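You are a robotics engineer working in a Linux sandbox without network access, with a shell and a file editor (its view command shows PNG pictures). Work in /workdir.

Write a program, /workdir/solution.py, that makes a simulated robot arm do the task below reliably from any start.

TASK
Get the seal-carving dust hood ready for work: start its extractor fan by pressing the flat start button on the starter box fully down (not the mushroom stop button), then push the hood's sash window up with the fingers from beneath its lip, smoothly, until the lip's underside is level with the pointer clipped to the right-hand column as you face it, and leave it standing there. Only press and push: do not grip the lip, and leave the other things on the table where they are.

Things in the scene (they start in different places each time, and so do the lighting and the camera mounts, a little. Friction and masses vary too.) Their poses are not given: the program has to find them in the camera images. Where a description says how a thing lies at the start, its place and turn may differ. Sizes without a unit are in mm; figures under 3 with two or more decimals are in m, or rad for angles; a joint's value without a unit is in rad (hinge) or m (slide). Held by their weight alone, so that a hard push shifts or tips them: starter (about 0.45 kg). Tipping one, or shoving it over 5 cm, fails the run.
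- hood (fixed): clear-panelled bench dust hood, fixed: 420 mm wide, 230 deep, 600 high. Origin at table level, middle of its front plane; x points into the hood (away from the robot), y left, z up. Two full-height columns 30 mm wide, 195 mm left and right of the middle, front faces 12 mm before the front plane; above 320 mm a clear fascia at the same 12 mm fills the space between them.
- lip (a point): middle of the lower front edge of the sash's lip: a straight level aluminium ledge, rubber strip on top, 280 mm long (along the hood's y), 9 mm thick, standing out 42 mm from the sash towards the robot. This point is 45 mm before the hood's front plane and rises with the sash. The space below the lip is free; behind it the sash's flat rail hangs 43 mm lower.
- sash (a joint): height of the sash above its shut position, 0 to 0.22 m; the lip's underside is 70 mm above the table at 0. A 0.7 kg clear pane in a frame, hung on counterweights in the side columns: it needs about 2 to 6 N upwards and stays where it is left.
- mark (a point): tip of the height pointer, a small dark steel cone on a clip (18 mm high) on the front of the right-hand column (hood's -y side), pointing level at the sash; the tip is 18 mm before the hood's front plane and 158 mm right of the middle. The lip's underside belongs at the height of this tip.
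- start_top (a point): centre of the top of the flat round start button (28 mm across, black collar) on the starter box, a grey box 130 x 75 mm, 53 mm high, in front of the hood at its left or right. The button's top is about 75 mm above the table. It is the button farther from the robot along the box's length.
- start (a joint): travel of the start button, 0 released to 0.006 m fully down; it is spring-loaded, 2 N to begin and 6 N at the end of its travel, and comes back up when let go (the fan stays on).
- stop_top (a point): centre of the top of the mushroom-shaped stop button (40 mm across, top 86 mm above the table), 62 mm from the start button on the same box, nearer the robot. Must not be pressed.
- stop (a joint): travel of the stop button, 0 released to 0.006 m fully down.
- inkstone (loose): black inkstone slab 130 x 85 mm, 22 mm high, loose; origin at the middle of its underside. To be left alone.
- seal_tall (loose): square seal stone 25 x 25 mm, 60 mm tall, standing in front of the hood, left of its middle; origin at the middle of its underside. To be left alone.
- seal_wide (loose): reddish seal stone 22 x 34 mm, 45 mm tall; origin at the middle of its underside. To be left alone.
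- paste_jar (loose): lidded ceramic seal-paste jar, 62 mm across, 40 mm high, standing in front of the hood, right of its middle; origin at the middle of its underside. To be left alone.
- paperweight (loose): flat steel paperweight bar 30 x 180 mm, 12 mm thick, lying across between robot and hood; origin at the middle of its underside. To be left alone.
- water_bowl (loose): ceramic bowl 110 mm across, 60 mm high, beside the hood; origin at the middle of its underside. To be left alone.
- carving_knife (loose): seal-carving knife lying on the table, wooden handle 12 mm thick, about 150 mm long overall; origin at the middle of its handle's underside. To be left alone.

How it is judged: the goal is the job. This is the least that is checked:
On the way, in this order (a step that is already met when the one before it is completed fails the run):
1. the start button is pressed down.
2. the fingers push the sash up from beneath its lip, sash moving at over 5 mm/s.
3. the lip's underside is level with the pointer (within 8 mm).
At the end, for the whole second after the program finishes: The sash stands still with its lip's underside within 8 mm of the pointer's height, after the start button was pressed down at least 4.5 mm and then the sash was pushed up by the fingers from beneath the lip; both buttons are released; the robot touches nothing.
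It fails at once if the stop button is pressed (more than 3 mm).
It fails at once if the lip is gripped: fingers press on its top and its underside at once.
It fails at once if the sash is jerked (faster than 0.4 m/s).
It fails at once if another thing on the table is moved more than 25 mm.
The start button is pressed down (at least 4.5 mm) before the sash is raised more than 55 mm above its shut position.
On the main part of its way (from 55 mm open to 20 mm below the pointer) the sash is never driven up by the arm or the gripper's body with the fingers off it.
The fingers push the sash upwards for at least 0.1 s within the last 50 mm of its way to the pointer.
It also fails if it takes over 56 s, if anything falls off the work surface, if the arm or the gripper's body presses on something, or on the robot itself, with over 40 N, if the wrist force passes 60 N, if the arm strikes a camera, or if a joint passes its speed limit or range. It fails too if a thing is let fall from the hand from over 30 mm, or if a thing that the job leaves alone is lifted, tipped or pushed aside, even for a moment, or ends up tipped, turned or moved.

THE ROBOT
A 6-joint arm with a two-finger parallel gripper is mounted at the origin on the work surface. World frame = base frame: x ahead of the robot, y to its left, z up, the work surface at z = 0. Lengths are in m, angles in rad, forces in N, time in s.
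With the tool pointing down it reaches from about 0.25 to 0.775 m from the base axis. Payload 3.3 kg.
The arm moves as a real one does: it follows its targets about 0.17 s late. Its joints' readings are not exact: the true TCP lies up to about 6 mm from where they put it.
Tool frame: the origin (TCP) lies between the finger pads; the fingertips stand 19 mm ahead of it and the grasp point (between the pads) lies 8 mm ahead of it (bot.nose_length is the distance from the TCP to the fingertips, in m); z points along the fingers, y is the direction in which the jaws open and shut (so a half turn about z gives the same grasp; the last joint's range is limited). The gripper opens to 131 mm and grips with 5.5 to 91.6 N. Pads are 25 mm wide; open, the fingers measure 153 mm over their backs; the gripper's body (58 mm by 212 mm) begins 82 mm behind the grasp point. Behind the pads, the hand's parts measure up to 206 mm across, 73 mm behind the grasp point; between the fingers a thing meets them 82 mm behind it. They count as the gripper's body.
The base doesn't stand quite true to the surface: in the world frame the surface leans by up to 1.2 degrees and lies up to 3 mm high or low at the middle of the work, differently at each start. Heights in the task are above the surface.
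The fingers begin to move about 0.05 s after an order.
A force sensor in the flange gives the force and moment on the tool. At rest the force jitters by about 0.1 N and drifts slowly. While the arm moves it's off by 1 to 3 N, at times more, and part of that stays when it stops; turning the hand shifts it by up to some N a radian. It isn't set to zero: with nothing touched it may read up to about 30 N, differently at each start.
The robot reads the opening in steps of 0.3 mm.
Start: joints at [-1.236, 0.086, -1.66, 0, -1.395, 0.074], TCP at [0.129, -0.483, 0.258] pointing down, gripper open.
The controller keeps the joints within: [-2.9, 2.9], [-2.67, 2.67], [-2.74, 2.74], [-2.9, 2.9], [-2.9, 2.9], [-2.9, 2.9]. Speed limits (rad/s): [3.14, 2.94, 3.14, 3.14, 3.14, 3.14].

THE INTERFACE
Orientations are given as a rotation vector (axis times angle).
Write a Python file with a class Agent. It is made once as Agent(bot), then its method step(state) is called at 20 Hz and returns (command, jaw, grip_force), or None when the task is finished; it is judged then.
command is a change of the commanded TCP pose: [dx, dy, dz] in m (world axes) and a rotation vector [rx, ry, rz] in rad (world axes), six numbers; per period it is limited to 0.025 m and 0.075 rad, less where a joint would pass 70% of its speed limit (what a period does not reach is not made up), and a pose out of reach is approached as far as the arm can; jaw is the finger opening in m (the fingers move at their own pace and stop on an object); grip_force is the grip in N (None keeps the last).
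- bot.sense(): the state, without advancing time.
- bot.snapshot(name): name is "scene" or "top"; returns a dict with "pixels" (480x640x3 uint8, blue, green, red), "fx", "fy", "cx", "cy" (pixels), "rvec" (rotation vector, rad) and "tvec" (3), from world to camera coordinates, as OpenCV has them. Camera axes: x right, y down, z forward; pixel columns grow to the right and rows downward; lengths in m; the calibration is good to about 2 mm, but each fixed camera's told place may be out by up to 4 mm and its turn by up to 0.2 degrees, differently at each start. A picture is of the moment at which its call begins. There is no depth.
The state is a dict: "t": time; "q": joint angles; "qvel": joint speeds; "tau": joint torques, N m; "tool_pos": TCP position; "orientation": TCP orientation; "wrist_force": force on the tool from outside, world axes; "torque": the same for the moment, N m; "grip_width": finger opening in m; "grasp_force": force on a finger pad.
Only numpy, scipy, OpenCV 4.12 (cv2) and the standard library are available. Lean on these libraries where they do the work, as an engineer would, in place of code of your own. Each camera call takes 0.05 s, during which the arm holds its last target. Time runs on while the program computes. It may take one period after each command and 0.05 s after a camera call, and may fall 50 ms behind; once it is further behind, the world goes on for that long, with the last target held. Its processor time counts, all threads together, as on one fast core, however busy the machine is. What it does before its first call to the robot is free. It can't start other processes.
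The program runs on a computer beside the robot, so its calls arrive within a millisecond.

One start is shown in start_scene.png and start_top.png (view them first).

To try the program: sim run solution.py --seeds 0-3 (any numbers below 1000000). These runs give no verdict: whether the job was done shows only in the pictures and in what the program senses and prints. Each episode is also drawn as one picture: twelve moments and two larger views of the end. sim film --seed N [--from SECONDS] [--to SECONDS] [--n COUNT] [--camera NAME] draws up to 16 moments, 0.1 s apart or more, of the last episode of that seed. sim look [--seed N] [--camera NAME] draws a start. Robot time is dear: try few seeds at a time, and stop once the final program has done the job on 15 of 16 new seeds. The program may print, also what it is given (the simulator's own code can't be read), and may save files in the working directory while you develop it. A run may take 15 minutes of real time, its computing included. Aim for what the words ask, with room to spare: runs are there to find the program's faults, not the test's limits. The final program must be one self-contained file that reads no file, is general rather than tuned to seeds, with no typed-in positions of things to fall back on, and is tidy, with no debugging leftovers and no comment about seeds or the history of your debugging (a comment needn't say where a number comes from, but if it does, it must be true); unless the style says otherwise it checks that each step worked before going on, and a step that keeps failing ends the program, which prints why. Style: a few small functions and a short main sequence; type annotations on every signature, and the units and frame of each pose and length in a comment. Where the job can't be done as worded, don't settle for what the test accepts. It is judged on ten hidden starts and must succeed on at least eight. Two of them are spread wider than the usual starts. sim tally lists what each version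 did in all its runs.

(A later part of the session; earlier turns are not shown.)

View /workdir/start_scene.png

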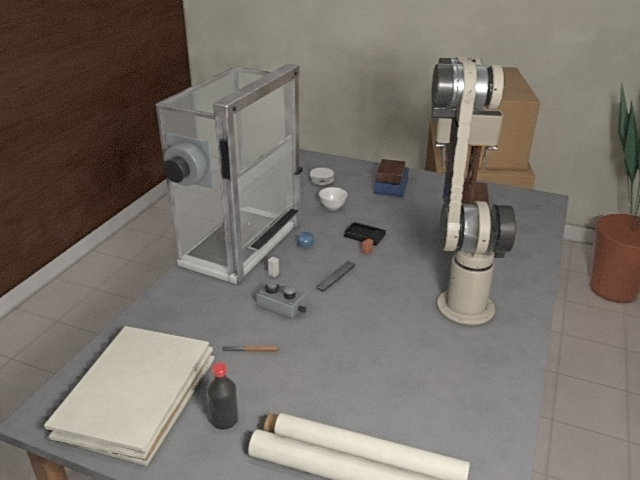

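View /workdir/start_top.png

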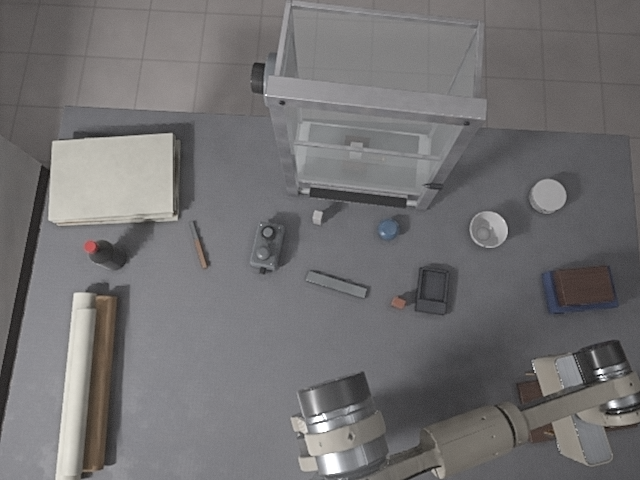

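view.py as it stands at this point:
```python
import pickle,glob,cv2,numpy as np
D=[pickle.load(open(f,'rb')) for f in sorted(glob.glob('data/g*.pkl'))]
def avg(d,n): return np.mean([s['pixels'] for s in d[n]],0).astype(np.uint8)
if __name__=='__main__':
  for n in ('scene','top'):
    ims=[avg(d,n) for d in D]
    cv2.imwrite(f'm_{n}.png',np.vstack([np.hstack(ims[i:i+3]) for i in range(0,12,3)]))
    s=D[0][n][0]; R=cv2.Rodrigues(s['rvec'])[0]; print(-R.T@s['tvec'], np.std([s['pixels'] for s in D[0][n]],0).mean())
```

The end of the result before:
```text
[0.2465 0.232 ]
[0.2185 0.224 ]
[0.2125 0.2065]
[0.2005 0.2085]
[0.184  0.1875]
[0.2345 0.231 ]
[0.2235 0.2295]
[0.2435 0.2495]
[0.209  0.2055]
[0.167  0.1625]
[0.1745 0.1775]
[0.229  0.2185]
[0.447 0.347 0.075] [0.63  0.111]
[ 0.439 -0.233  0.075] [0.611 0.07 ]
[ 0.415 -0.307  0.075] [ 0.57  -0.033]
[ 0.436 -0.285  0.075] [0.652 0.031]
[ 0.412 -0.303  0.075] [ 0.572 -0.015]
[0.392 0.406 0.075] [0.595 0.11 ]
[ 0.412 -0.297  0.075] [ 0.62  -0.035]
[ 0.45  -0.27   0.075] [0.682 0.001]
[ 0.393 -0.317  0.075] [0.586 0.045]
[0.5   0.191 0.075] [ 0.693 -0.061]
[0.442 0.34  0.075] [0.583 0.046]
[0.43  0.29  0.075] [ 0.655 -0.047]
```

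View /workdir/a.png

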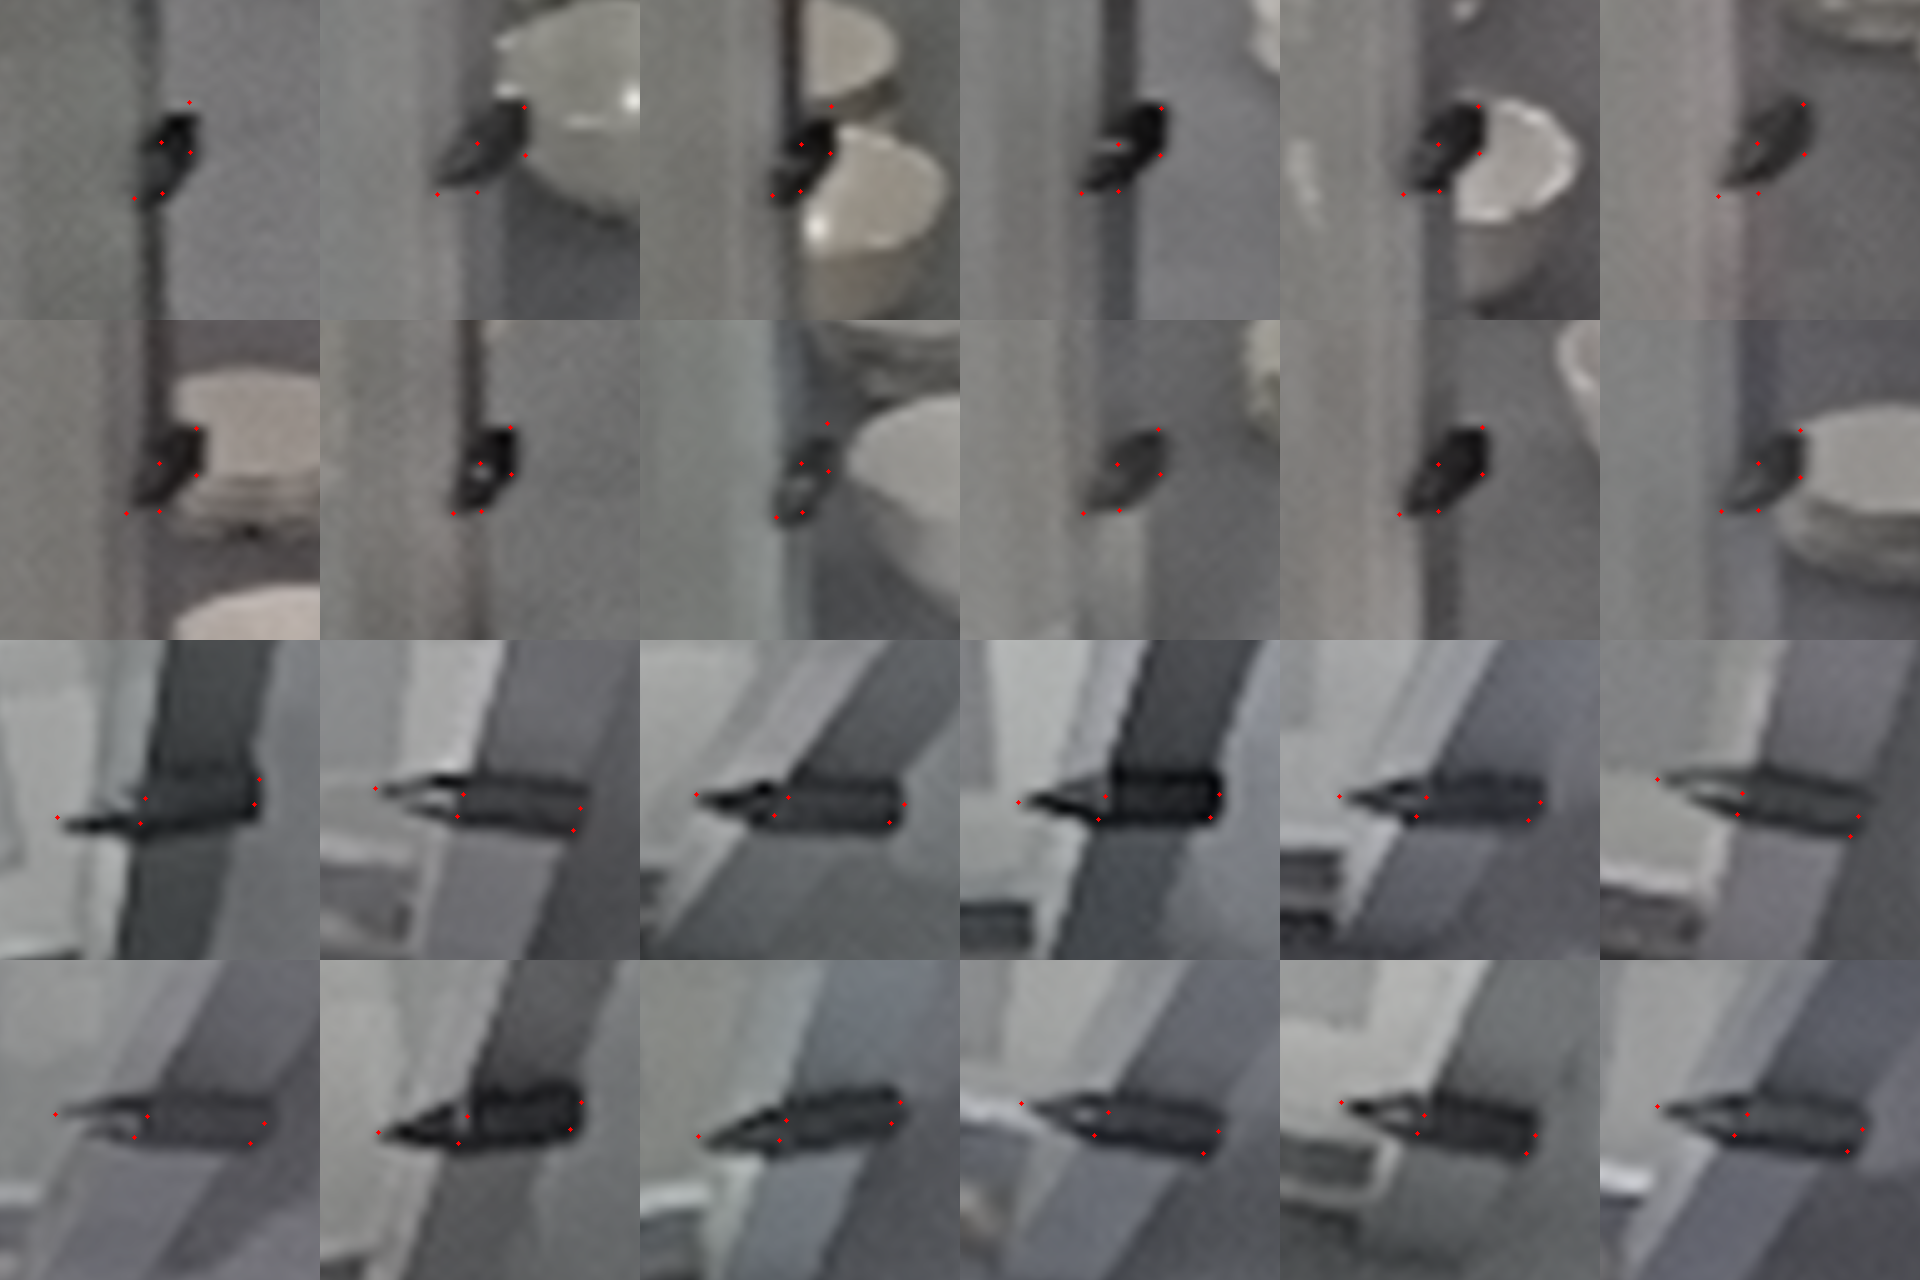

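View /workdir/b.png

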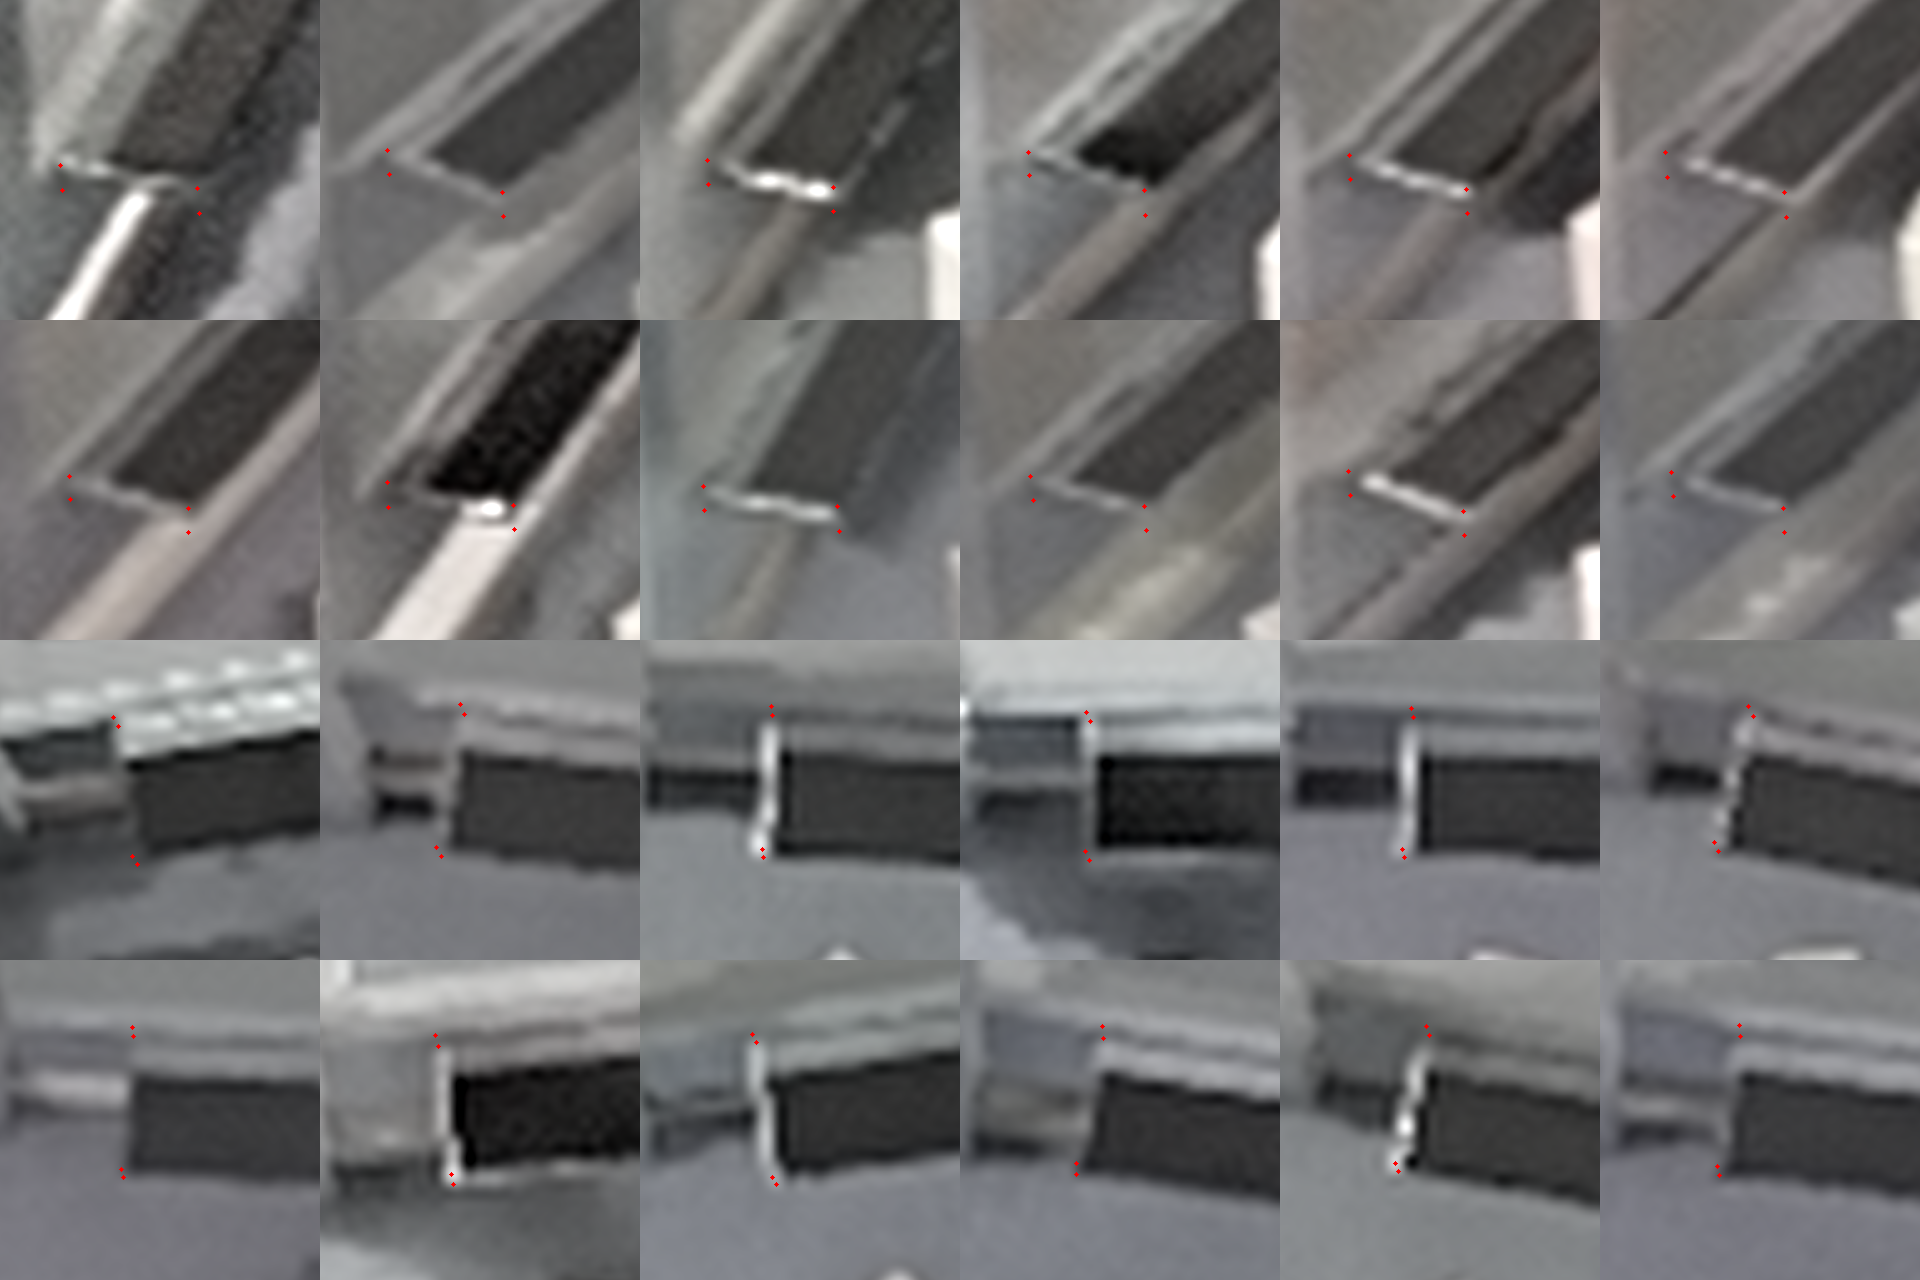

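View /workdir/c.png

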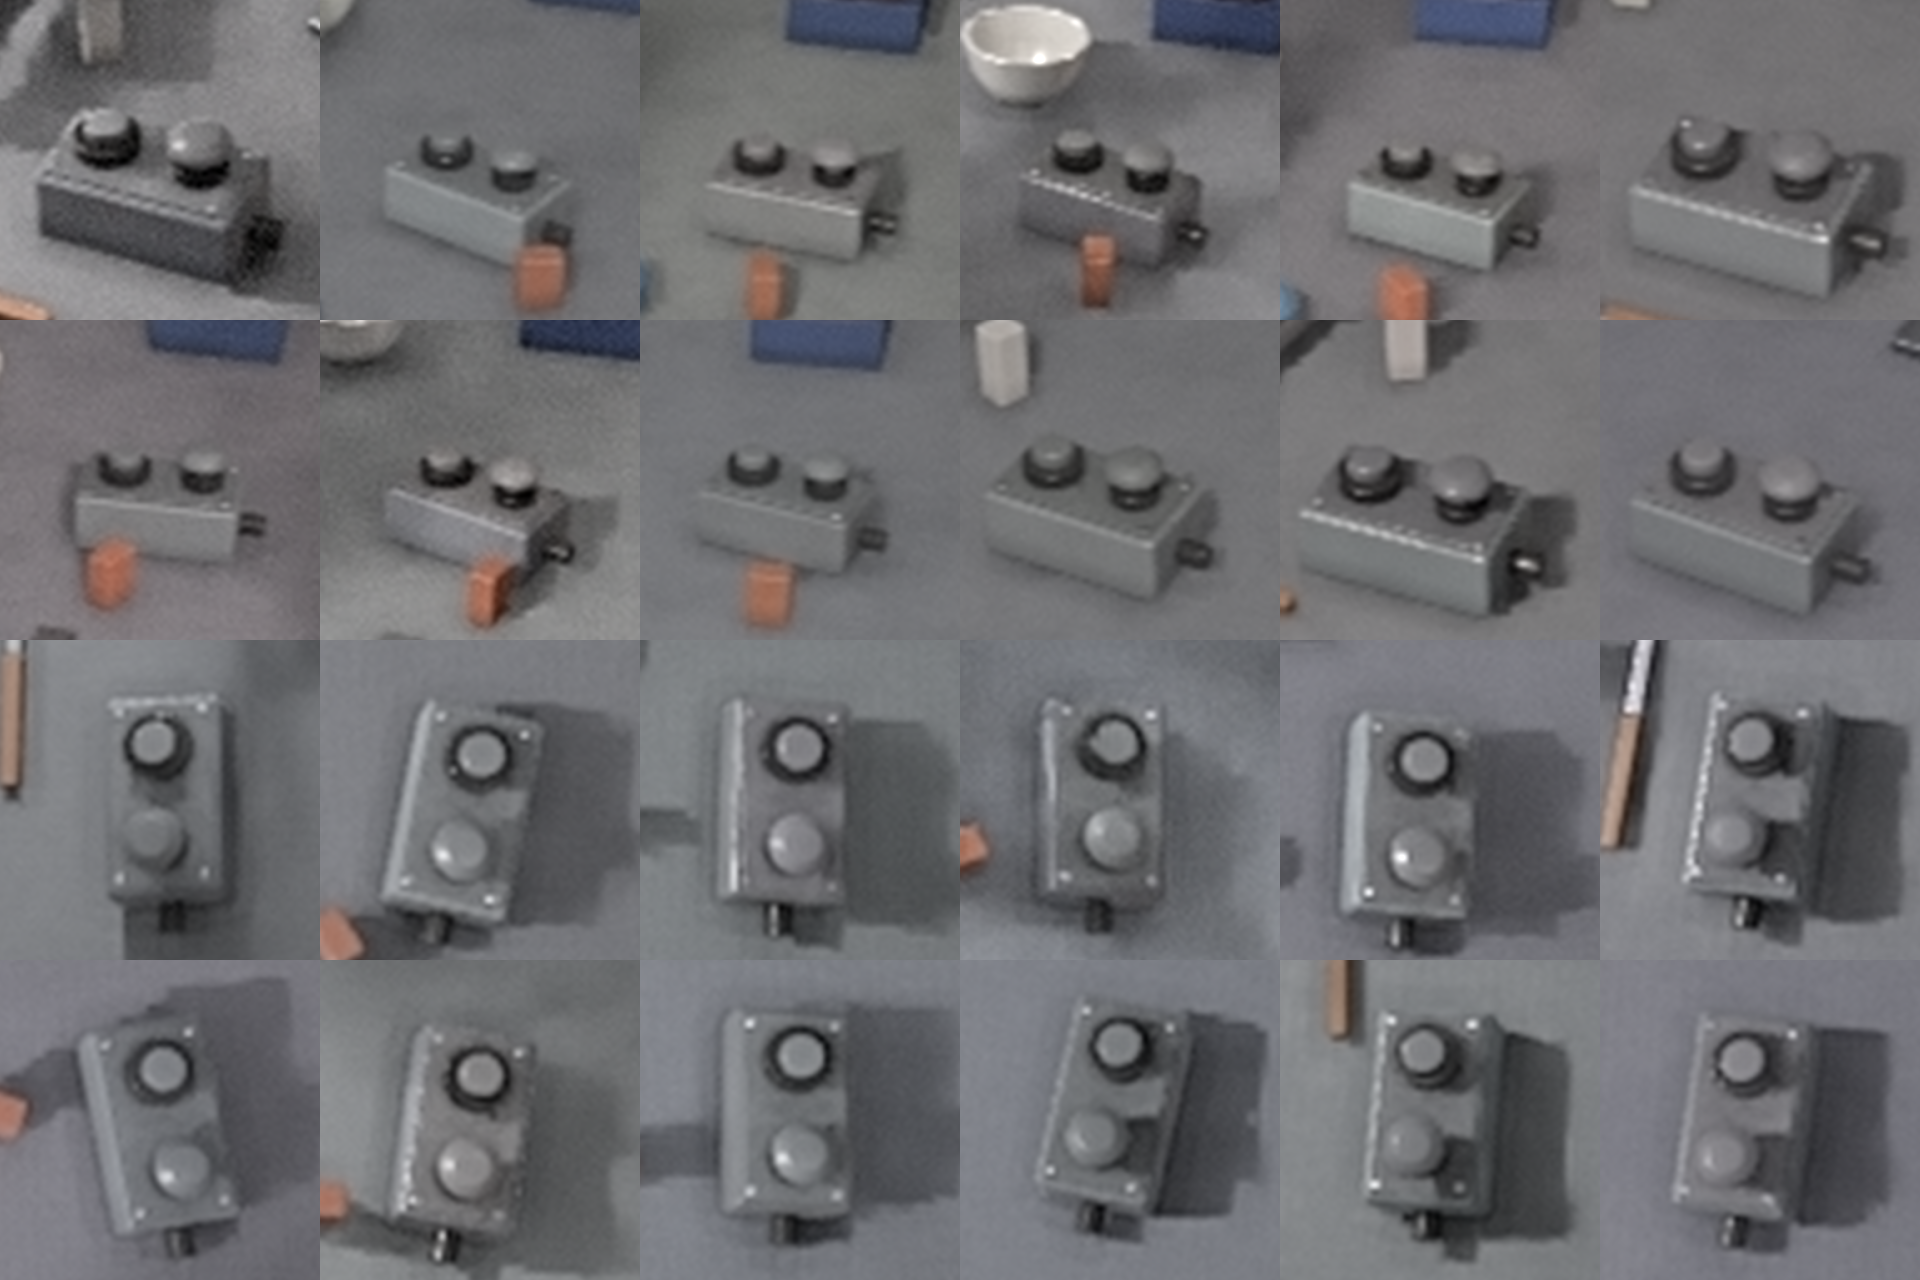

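```bash
cd /workdir; cat > solution.py <<'E'
"""Start the dust hood's fan, then push its sash up until the lip is level with the pointer.

Lengths are in m, angles in rad, forces in N, times in s, image positions in pixels.
World frame: the robot's base frame. Hood frame: origin on the table in the middle of the
front plane, x into the hood, y left, z up. A hood pose is (x, y, z, roll, pitch, yaw), world.
"""
from collections.abc import Callable, Generator
from typing import Any

import cv2
import numpy as np
from scipy import ndimage
from scipy.optimize import least_squares, minimize
from scipy.spatial.transform import Rotation

Array = np.ndarray
Motion = Generator[Array, None, Any]  # yields one pose change per control period
UP = np.array([0.0, 0.0, 1.0])

# The hood, in m, hood frame. Sizes that the task does not list were measured in the pictures.
HEADER_FRONT, HEADER_BACK, HEADER_SIDE, HEADER_TOP, HEADER_BOTTOM = -0.014, 0.031, 0.212, 0.597, 0.565
COLUMN_FRONT, COLUMN_OUTER, COLUMN_INNER = -0.012, 0.210, 0.180
SCREWS = np.array([[-0.016, 0.180, 0.580], [-0.016, -0.180, 0.580]])
LIP_FRONT = -0.045
# The rubber strip's corners, z from the lip's underside; the pointer's corners, z from its tip.
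STRIP = np.array([[x, y, 0.0095] for x in (-0.0445, -0.0135) for y in (-0.138, 0.138)])
POINTER = np.array([[-0.018, -0.158, 0.0]] + [[x, y, z] for x in (-0.022, -0.012)
                                              for y in (-0.179, -0.212) for z in (-0.009, 0.009)])
LIP_RANGE = (0.060, 0.300)  # heights at which the lip and the pointer are looked for
BUTTON_HEIGHT, BUTTON_RADIUS = 0.075, 0.014

# The arm, in m.
PERIOD = 0.05  # s
PLANE_OFFSET = 0.0369  # the tool works in a vertical plane this far right of the base axis
WRIST_TO_TCP = 0.3293
WRIST_MIN_RADIUS = 0.205  # any nearer to the base axis, the elbow comes close to its limit
TIP = np.array([0.0, 0.0, 0.019])  # tool frame: middle of the closed fingertips
HOOK = np.array([0.0125, 0.0, -0.005])  # tool frame: the spot on the fingers' upper side that lifts


class Failure(Exception):
    """A step did not work."""


# ---------------------------------------------------------------- seeing

class View:
    """The mean of a few pictures from one camera, with its calibration."""

    def __init__(self, shots: list[dict]) -> None:
        shot = shots[0]
        grey = np.mean([cv2.cvtColor(s["pixels"], cv2.COLOR_BGR2GRAY) for s in shots], axis=0) + 15.0
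        self.log = np.log(grey)
        brightness = cv2.GaussianBlur(grey, (0, 0), 6.0)
        self.gradient = [ndimage.gaussian_filter(grey, 0.8, order=o) / brightness for o in ((0, 1), (1, 0))]
        lens = np.array([[shot["fx"], 0, shot["cx"]], [0, shot["fy"], shot["cy"]], [0, 0, 1]])
        self.matrix = lens @ np.c_[cv2.Rodrigues(shot["rvec"])[0], shot["tvec"]]
        self.shift = np.zeros(2)  # pixels: correction for the error in the camera's told pose

    def project(self, points: Array) -> Array:
        """Pixels of world points."""
        scaled = points @ self.matrix[:, :3].T + self.matrix[:, 3]
        return scaled[..., :2] / scaled[..., 2:] + self.shift

    def contrast(self, pixels: Array, normals: Array) -> Array:
        """Brightening along its normal, for each edge piece in pixels (..., piece, sample, 2)."""
        return sum(sample(g, pixels).mean(-1) * normals[:, i] for i, g in enumerate(self.gradient))


def sample(image: Array, pixels: Array) -> Array:
    """Interpolated image values at (column, row) positions."""
    return ndimage.map_coordinates(image, [pixels[..., 1], pixels[..., 0]], order=1, mode="nearest")


def grid(*axes: Any) -> Array:
    """Every combination of the axes' values, coordinates last."""
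    return np.stack(np.meshgrid(*axes, indexing="ij"), axis=-1)


def to_world(hood: Array, points: Any) -> Array:
    """World positions of hood-frame points."""
    return np.asarray(points) @ Rotation.from_euler("xyz", hood[3:6]).as_matrix().T + hood[:3]


def split(edges: list[tuple], length: float) -> Array:
    """Cut edges (start, end) into pieces of about this length: (piece, sample, 3), same frame."""
    pieces = []
    for start, end in np.array(edges):
        count = max(1, round(np.linalg.norm(end - start) / length))
        along = (np.arange(count)[:, None] + np.linspace(0.15, 0.85, 6)) / count
        pieces.append(start + along[..., None] * (end - start))
    return np.concatenate(pieces)


def normals_of(pixels: Array) -> Array:
    """Unit normals of edge pieces in the image; they point out of an outline()."""
    along = pixels[:, -1] - pixels[:, 0]
    return along[:, ::-1] * [1, -1] / np.linalg.norm(along, axis=1, keepdims=True)


def outline(view: View, hood: Array, corners: Array, length: float) -> Array:
    """Edge pieces of the silhouette of a convex part, from its corners; both in the hood frame."""
    pixels = view.project(to_world(hood, corners)).astype(np.float32)
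    ring = corners[cv2.convexHull(pixels, returnPoints=False).ravel()]
    return split(list(zip(ring, np.roll(ring, -1, axis=0))), length)


def header_edges() -> Array:
    """Edge pieces of the bar across the top of the columns, hood frame."""
    front, back, side, top, bottom = HEADER_FRONT, HEADER_BACK, HEADER_SIDE, HEADER_TOP, HEADER_BOTTOM
    return split([((x, -side, top), (x, side, top)) for x in (front, back)]
                 + [((front, y, top), (back, y, top)) for y in (-side, side)]
                 + [((front, -0.16, bottom), (front, 0.16, bottom))], 0.08)


def column_edges() -> Array:
    """Edge pieces of the columns' front faces, hood frame."""
    return split([((COLUMN_FRONT, sign * y, 0.08), (COLUMN_FRONT, sign * y, 0.55))
                  for y in (COLUMN_OUTER, COLUMN_INNER) for sign in (-1, 1)], 0.08)


def rough_hood(top: View, lip_height: float) -> Array:
    """Rough hood pose from the lip's dark strip in a plan view of the table ahead of the robot."""
    cell = 0.004
    plan = grid(np.arange(0.3, 0.95, cell), np.arange(-0.5, 0.5, cell), [lip_height])[:, :, 0]
    image = sample(top.log, top.project(plan))
    patch = grid(np.arange(-26, 27), np.arange(-42, 43), [0])[:, :, 0] * cell
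    candidates = []
    for yaw in np.radians(np.arange(-30, 31, 1.5)):
        offset = np.abs(patch @ Rotation.from_euler("z", yaw).as_matrix())[..., :2]
        inside = (offset < [0.014, 0.138]).all(-1)
        around = (offset < [0.028, 0.155]).all(-1) & ~inside
        score = cv2.filter2D(image, -1, around / around.sum() - inside / inside.sum())
        candidates.append((score.max(), *plan.reshape(-1, 3)[score.argmax(), :2], yaw))
    _, x, y, yaw = max(candidates)
    behind = -STRIP[:, 0].mean()
    return np.array([x + behind * np.cos(yaw), y + behind * np.sin(yaw), 0, 0, 0, yaw])


def match_landmarks(view: View, hood: Array, lip_height: float) -> tuple[float, Array]:
    """Slide the header and the strip over the image: the score, and pixels of screws and strip corners."""
    shifts = grid(*[np.arange(-16, 16.1, 0.8)] * 2).reshape(-1, 1, 2)
    strip = STRIP + lip_height * UP
    header, rim, screws, corners = (view.project(to_world(hood, points)) for points in
                                    (header_edges(), outline(view, hood, strip, 0.07), SCREWS, strip))
    smooth = cv2.GaussianBlur(view.log, (0, 0), 0.8)
    dark_spots = np.maximum(cv2.erode(smooth, cv2.circle(np.zeros((7, 7), np.uint8), (3, 3), 3, 1)) - smooth, 0)
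    header_score = (np.sqrt(np.abs(view.contrast(header + shifts[:, None], normals_of(header)))).sum(1)
                    + 2 * np.sqrt(sample(dark_spots, screws + shifts)).sum(1))
    strip_score = np.sqrt(np.maximum(view.contrast(rim + shifts[:, None], normals_of(rim)), 0)).sum(1)
    return (header_score.max() + strip_score.max(),
            np.r_[screws + shifts[header_score.argmax()], corners + shifts[strip_score.argmax()]])


def nearest_edges(view: View, pieces: Array, reach: float) -> tuple[Array, Array, Array]:
    """The strongest image edge within reach (pixels) of each world piece: pixel, normal, weight."""
    pixels = view.project(pieces)
    normals = normals_of(pixels)
    offsets = np.arange(-reach, reach + 0.01, 0.1)
    strength = np.abs(view.contrast(pixels + offsets[:, None, None, None] * normals[:, None], normals))
    best = strength.argmax(0)
    weight = np.minimum(strength.max(0) / 0.05, 1.0) * (best > 0) * (best < len(offsets) - 1)
    return pixels.mean(1) + offsets[best, None] * normals, normals, weight


def fit_hood(views: list[View], guess: Array, errors: Callable[[Array], list[Array]]) -> Array:
    """Fit (hood pose, lip height, each view's shift) to pixel errors, and keep the shifts in the views."""
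    spread = np.array([np.inf, np.inf, 0.006, 0.012, 0.012, np.inf, np.inf, 1.2, 1.2, 1.2, 1.2])

    def residuals(model: Array) -> Array:
        for view, shift in zip(views, model[7:].reshape(2, 2)):
            view.shift = shift
        scaled = np.concatenate(errors(model), axis=None) / 0.4
        return np.r_[scaled / (1 + scaled ** 2) ** 0.25, model / spread]

    fit = least_squares(residuals, guess, x_scale=[0.003] * 7 + [1.0] * 4, ftol=1e-4).x
    residuals(fit)
    return fit


def find_hood(views: list[View]) -> Array:
    """The hood's pose, from the scene view and the top view."""
    lip_height = 0.085
    rough = rough_hood(views[1], lip_height)
    trials = [[match_landmarks(v, rough + [0, 0, 0, 0, 0, turn], lip_height) for v in views]
              for turn in np.radians([-2, -1, 0, 1, 2])]
    landmarks = max(trials, key=lambda trial: sum(score for score, _ in trial))
    model = fit_hood(views, np.r_[rough, lip_height, np.zeros(4)], lambda m: [
        (v.project(to_world(m, np.r_[SCREWS, STRIP + m[6] * UP])) - pixels) / 2
        for v, (_, pixels) in zip(views, landmarks)])
    frame = np.r_[header_edges(), column_edges()]
    rim = outline(views[1], model, STRIP, 0.07)
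    for reach in (2.5, 2.0, 1.5):
        seen = [nearest_edges(v, to_world(model, np.r_[frame, rim + model[6] * UP]), reach) for v in views]
        model = fit_hood(views, model, lambda m: [
            ((v.project(to_world(m, np.r_[frame, rim + m[6] * UP].mean(1))) - pixels) * normals).sum(1) * weight
            for v, (pixels, normals, weight) in zip(views, seen)])
    if min(np.mean(weight > 0.2) for _, _, weight in seen) < 0.5:
        raise Failure("the hood was not recognised")
    return model[:6]


def find_height(views: list[View], hood: Array, corners: Array, span: tuple[float, float], name: str) -> float:
    """Height (hood frame) within span at which a dark part's outline best fits both views."""
    length = np.ptp(corners[:, 1]) / 6
    rims = [outline(v, hood, corners + np.mean(span) * UP, length) - np.mean(span) * UP for v in views]
    pixels = [v.project(to_world(hood, rim + np.mean(span) * UP)) for v, rim in zip(views, rims)]
    normals = [normals_of(p) for p in pixels]
    weights = [np.minimum(np.linalg.norm(p[:, -1] - p[:, 0], axis=1), 8.0) for p in pixels]

    def score(offsets: Array) -> Array:
        return sum(np.tanh(v.contrast(v.project(to_world(hood, rim + offsets[..., None, None, :])), n) / 0.2)
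                   @ w / w.sum() for v, rim, n, w in zip(views, rims, normals, weights)) / len(views)

    offsets = grid([-0.002, 0, 0.002], [0], np.arange(*span, 0.001)).reshape(-1, 3)
    start = offsets[score(offsets).argmax()]
    fit = minimize(lambda o: 0.01 * np.sum((o[:2] / 0.002) ** 2) - score(o), start, method="Nelder-Mead",
                   options={"initial_simplex": start + 0.001 * np.eye(4, 3), "xatol": 1e-4})
    DEBUG.append((name, fit.x, -fit.fun, score(offsets)[np.abs(offsets[:, 2] - start[2]) > 0.015].max(initial=0)))
    if -fit.fun < 0.12:
        raise Failure(f"the {name} was not recognised")
    return float(fit.x[2])


def find_button(top: View, hood: Array) -> Array:
    """World position of the start button's top: a light disc in a dark collar on a lighter box."""
    angles = np.linspace(0, 2 * np.pi, 24, endpoint=False)
    circle = np.c_[np.cos(angles), np.sin(angles), np.zeros(24)]

    def score(centres: Array) -> Array:
        disc, collar, box = (sample(top.log, top.project(to_world(hood, centres[:, None] + radius * circle - drop * UP)))
                             for radius, drop in ((BUTTON_RADIUS - 0.004, 0), (BUTTON_RADIUS + 0.003, 0.005), (0.027, 0.02)))
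        inner, outer = disc - collar, box - collar
        return np.minimum(inner.mean(1) - 0.5 * inner.std(1), 2 * np.median(outer, axis=1))

    centres = grid(np.arange(-0.40, -0.04, 0.003), np.arange(-0.55, 0.55, 0.003), [BUTTON_HEIGHT]).reshape(-1, 3)
    scores = score(centres)
    near = centres[scores.argmax()] + grid(*[np.arange(-0.003, 0.0031, 0.0005)] * 2, [0]).reshape(-1, 3)
    fine = score(near)
    DEBUG.append(("button", near[fine.argmax()], fine.max(), scores[np.linalg.norm(centres - near.mean(0), axis=1) > 0.02].max()))
    if fine.max() < 0.12:
        raise Failure("the start button was not recognised")
    return to_world(hood, near[fine.argmax()])


DEBUG = []
E
cat > t5.py <<'E'
from view import *;from solution import *
import time
np.set_printoptions(suppress=True,linewidth=220)
rows=[[],[]]
for d in D:
    t=time.process_time();V=[View(d[n]) for n in('scene','top')];DEBUG.clear()
    try:
        h=find_hood(V);l=find_height(V,h,STRIP,LIP_RANGE,'lip');m=find_height(V,h,POINTER,(l+.03,.3),'mark');b=find_button(V[1],h)
    except Failure as e: print(e)
    print(h.round(3),np.r_[V[0].shift,V[1].shift].round(1),*[f'{n} {(x*1000).round(1)} {s:.2f} {s2:.2f} |' for n,x,s,s2 in DEBUG],round(time.process_time()-t,1))
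    for k,v in enumerate(V):
        C=POINTER+DEBUG[1][1];w=16
        c=v.project(to_world(h,C.mean(0)));g=grid(np.arange(-w,w,.1),np.arange(-w,w,.1)).transpose(1,0,2)+c
        im=cv2.remap(avg(d,('scene','top')[k]),g.astype(np.float32),None,cv2.INTER_LANCZOS4);im=np.clip(im*(110/im.mean()),0,255).astype(np.uint8)
        for q in v.project(to_world(h,outline(v,h,C,.01))).reshape(-1,2):cv2.circle(im,tuple(((q-c+w)*10).round().astype(int)),1,(0,0,255),-1)
        rows[k].append(im)
cv2.imwrite('a.png',np.vstack([np.hstack(L[k:k+6]) for L in rows for k in (0,6)]))
E
python3 t5.py
```

View /workdir/a.png

```text
[ 0.629  0.111 -0.007  0.002  0.018  0.135] [ 0.8  1.3 -0.4  1.6] lip [-1.6 -0.1 88.3] 0.68 0.50 | mark [ -0.2   0.7 244.6] 0.66 0.38 | button [-143.5  260.    75. ] 0.70 0.17 | 0.8
[ 0.61   0.07  -0.001  0.011  0.004 -0.147] [ 2.7  1.3 -0.6 -1.1] lip [-0.4 -0.6 98.8] 0.82 0.39 | mark [  0.2   0.7 222.7] 0.65 0.26 | button [-127. -325.   75.] 0.78 0.21 | 0.7
[ 0.568 -0.034 -0.002  0.001 -0.02   0.021] [-0.5 -0.1  0.3  0.5] lip [-0.2 -0.7 74. ] 0.68 0.33 | mark [  0.9   0.5 210.3] 0.73 0.47 | button [-155. -266.   75.] 0.86 0.19 | 0.7
[ 0.651  0.03  -0.006  0.012  0.002 -0.07 ] [-1.6 -0.5 -0.3  0.1] lip [-0.4 -0.5 68.7] 0.84 0.43 | mark [  0.1   0.4 203.5] 0.75 0.39 | button [-186. -328.   75.] 0.67 0.16 | 0.8
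[ 0.571 -0.015 -0.004  0.012  0.    -0.124] [ 1.4  3.5 -0.  -0.5] lip [-0.   0.1 73.6] 0.73 0.36 | mark [  0.9   0.4 185.4] 0.71 0.43 | button [-127. -296.   75.] 0.90 0.20 | 0.8
[ 0.593  0.11  -0.004 -0.008  0.011 -0.132] [-1.   0.   0.3  0.8] lip [-0.7  0.3 73.8] 0.72 0.36 | mark [  1.    0.5 238.5] 0.61 0.37 | button [-232.5  274.    75. ] 0.62 0.25 | 0.7
[ 0.619 -0.035 -0.001 -0.001  0.011 -0.04 ] [-1.7 -0.2  0.8  1.2] lip [-0.2 -0.4 81.3] 0.81 0.44 | mark [  0.9   0.1 226.5] 0.60 0.31 | button [-196.5 -268.5   75. ] 0.73 0.17 | 0.8
[ 0.68   0.    -0.007 -0.009  0.017  0.082] [ 0.9  1.6 -0.3 -0.9] lip [  0.   -0.2 106.3] 0.92 0.44 | mark [  0.3   0.5 245.5] 0.77 0.29 | button [-255.5 -250.5   75. ] 0.87 0.20 | 0.7
[ 0.584  0.045 -0.005 -0.004  0.008  0.084] [ 0.2 -1.1 -0.6  0.8] lip [-0.2 -0.1 84.6] 0.75 0.49 | mark [  0.8   0.4 206.2] 0.66 0.48 | button [-212. -347.   75.] 0.90 0.20 | 0.7
[ 0.691 -0.06  -0.003  0.013 -0.008 -0.087] [ 0.7  0.7  0.1 -0.4] lip [ -0.6  -0.6 102.4] 0.79 0.45 | mark [  1.1   0.4 168.6] 0.66 0.33 | button [-196.  241.   75.] 0.80 0.18 | 0.8
[ 0.581  0.046 -0.005 -0.01  -0.005 -0.144] [-1.1  1.   0.5  0.6] lip [-0.3 -0.4 76.2] 0.74 0.35 | mark [  0.6   0.8 176.2] 0.73 0.42 | button [-168.5  286.5   75. ] 0.61 0.24 | 0.7
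[ 0.655 -0.047 -0.006  0.005  0.013 -0.113] [-0.2 -0.2 -0.2  1.1] lip [ -0.7  -0.7 100.9] 0.74 0.46 | mark [  0.8   0.6 229.3] 0.59 0.35 | button [-256.   320.5   75. ] 0.70 0.18 | 0.8
```

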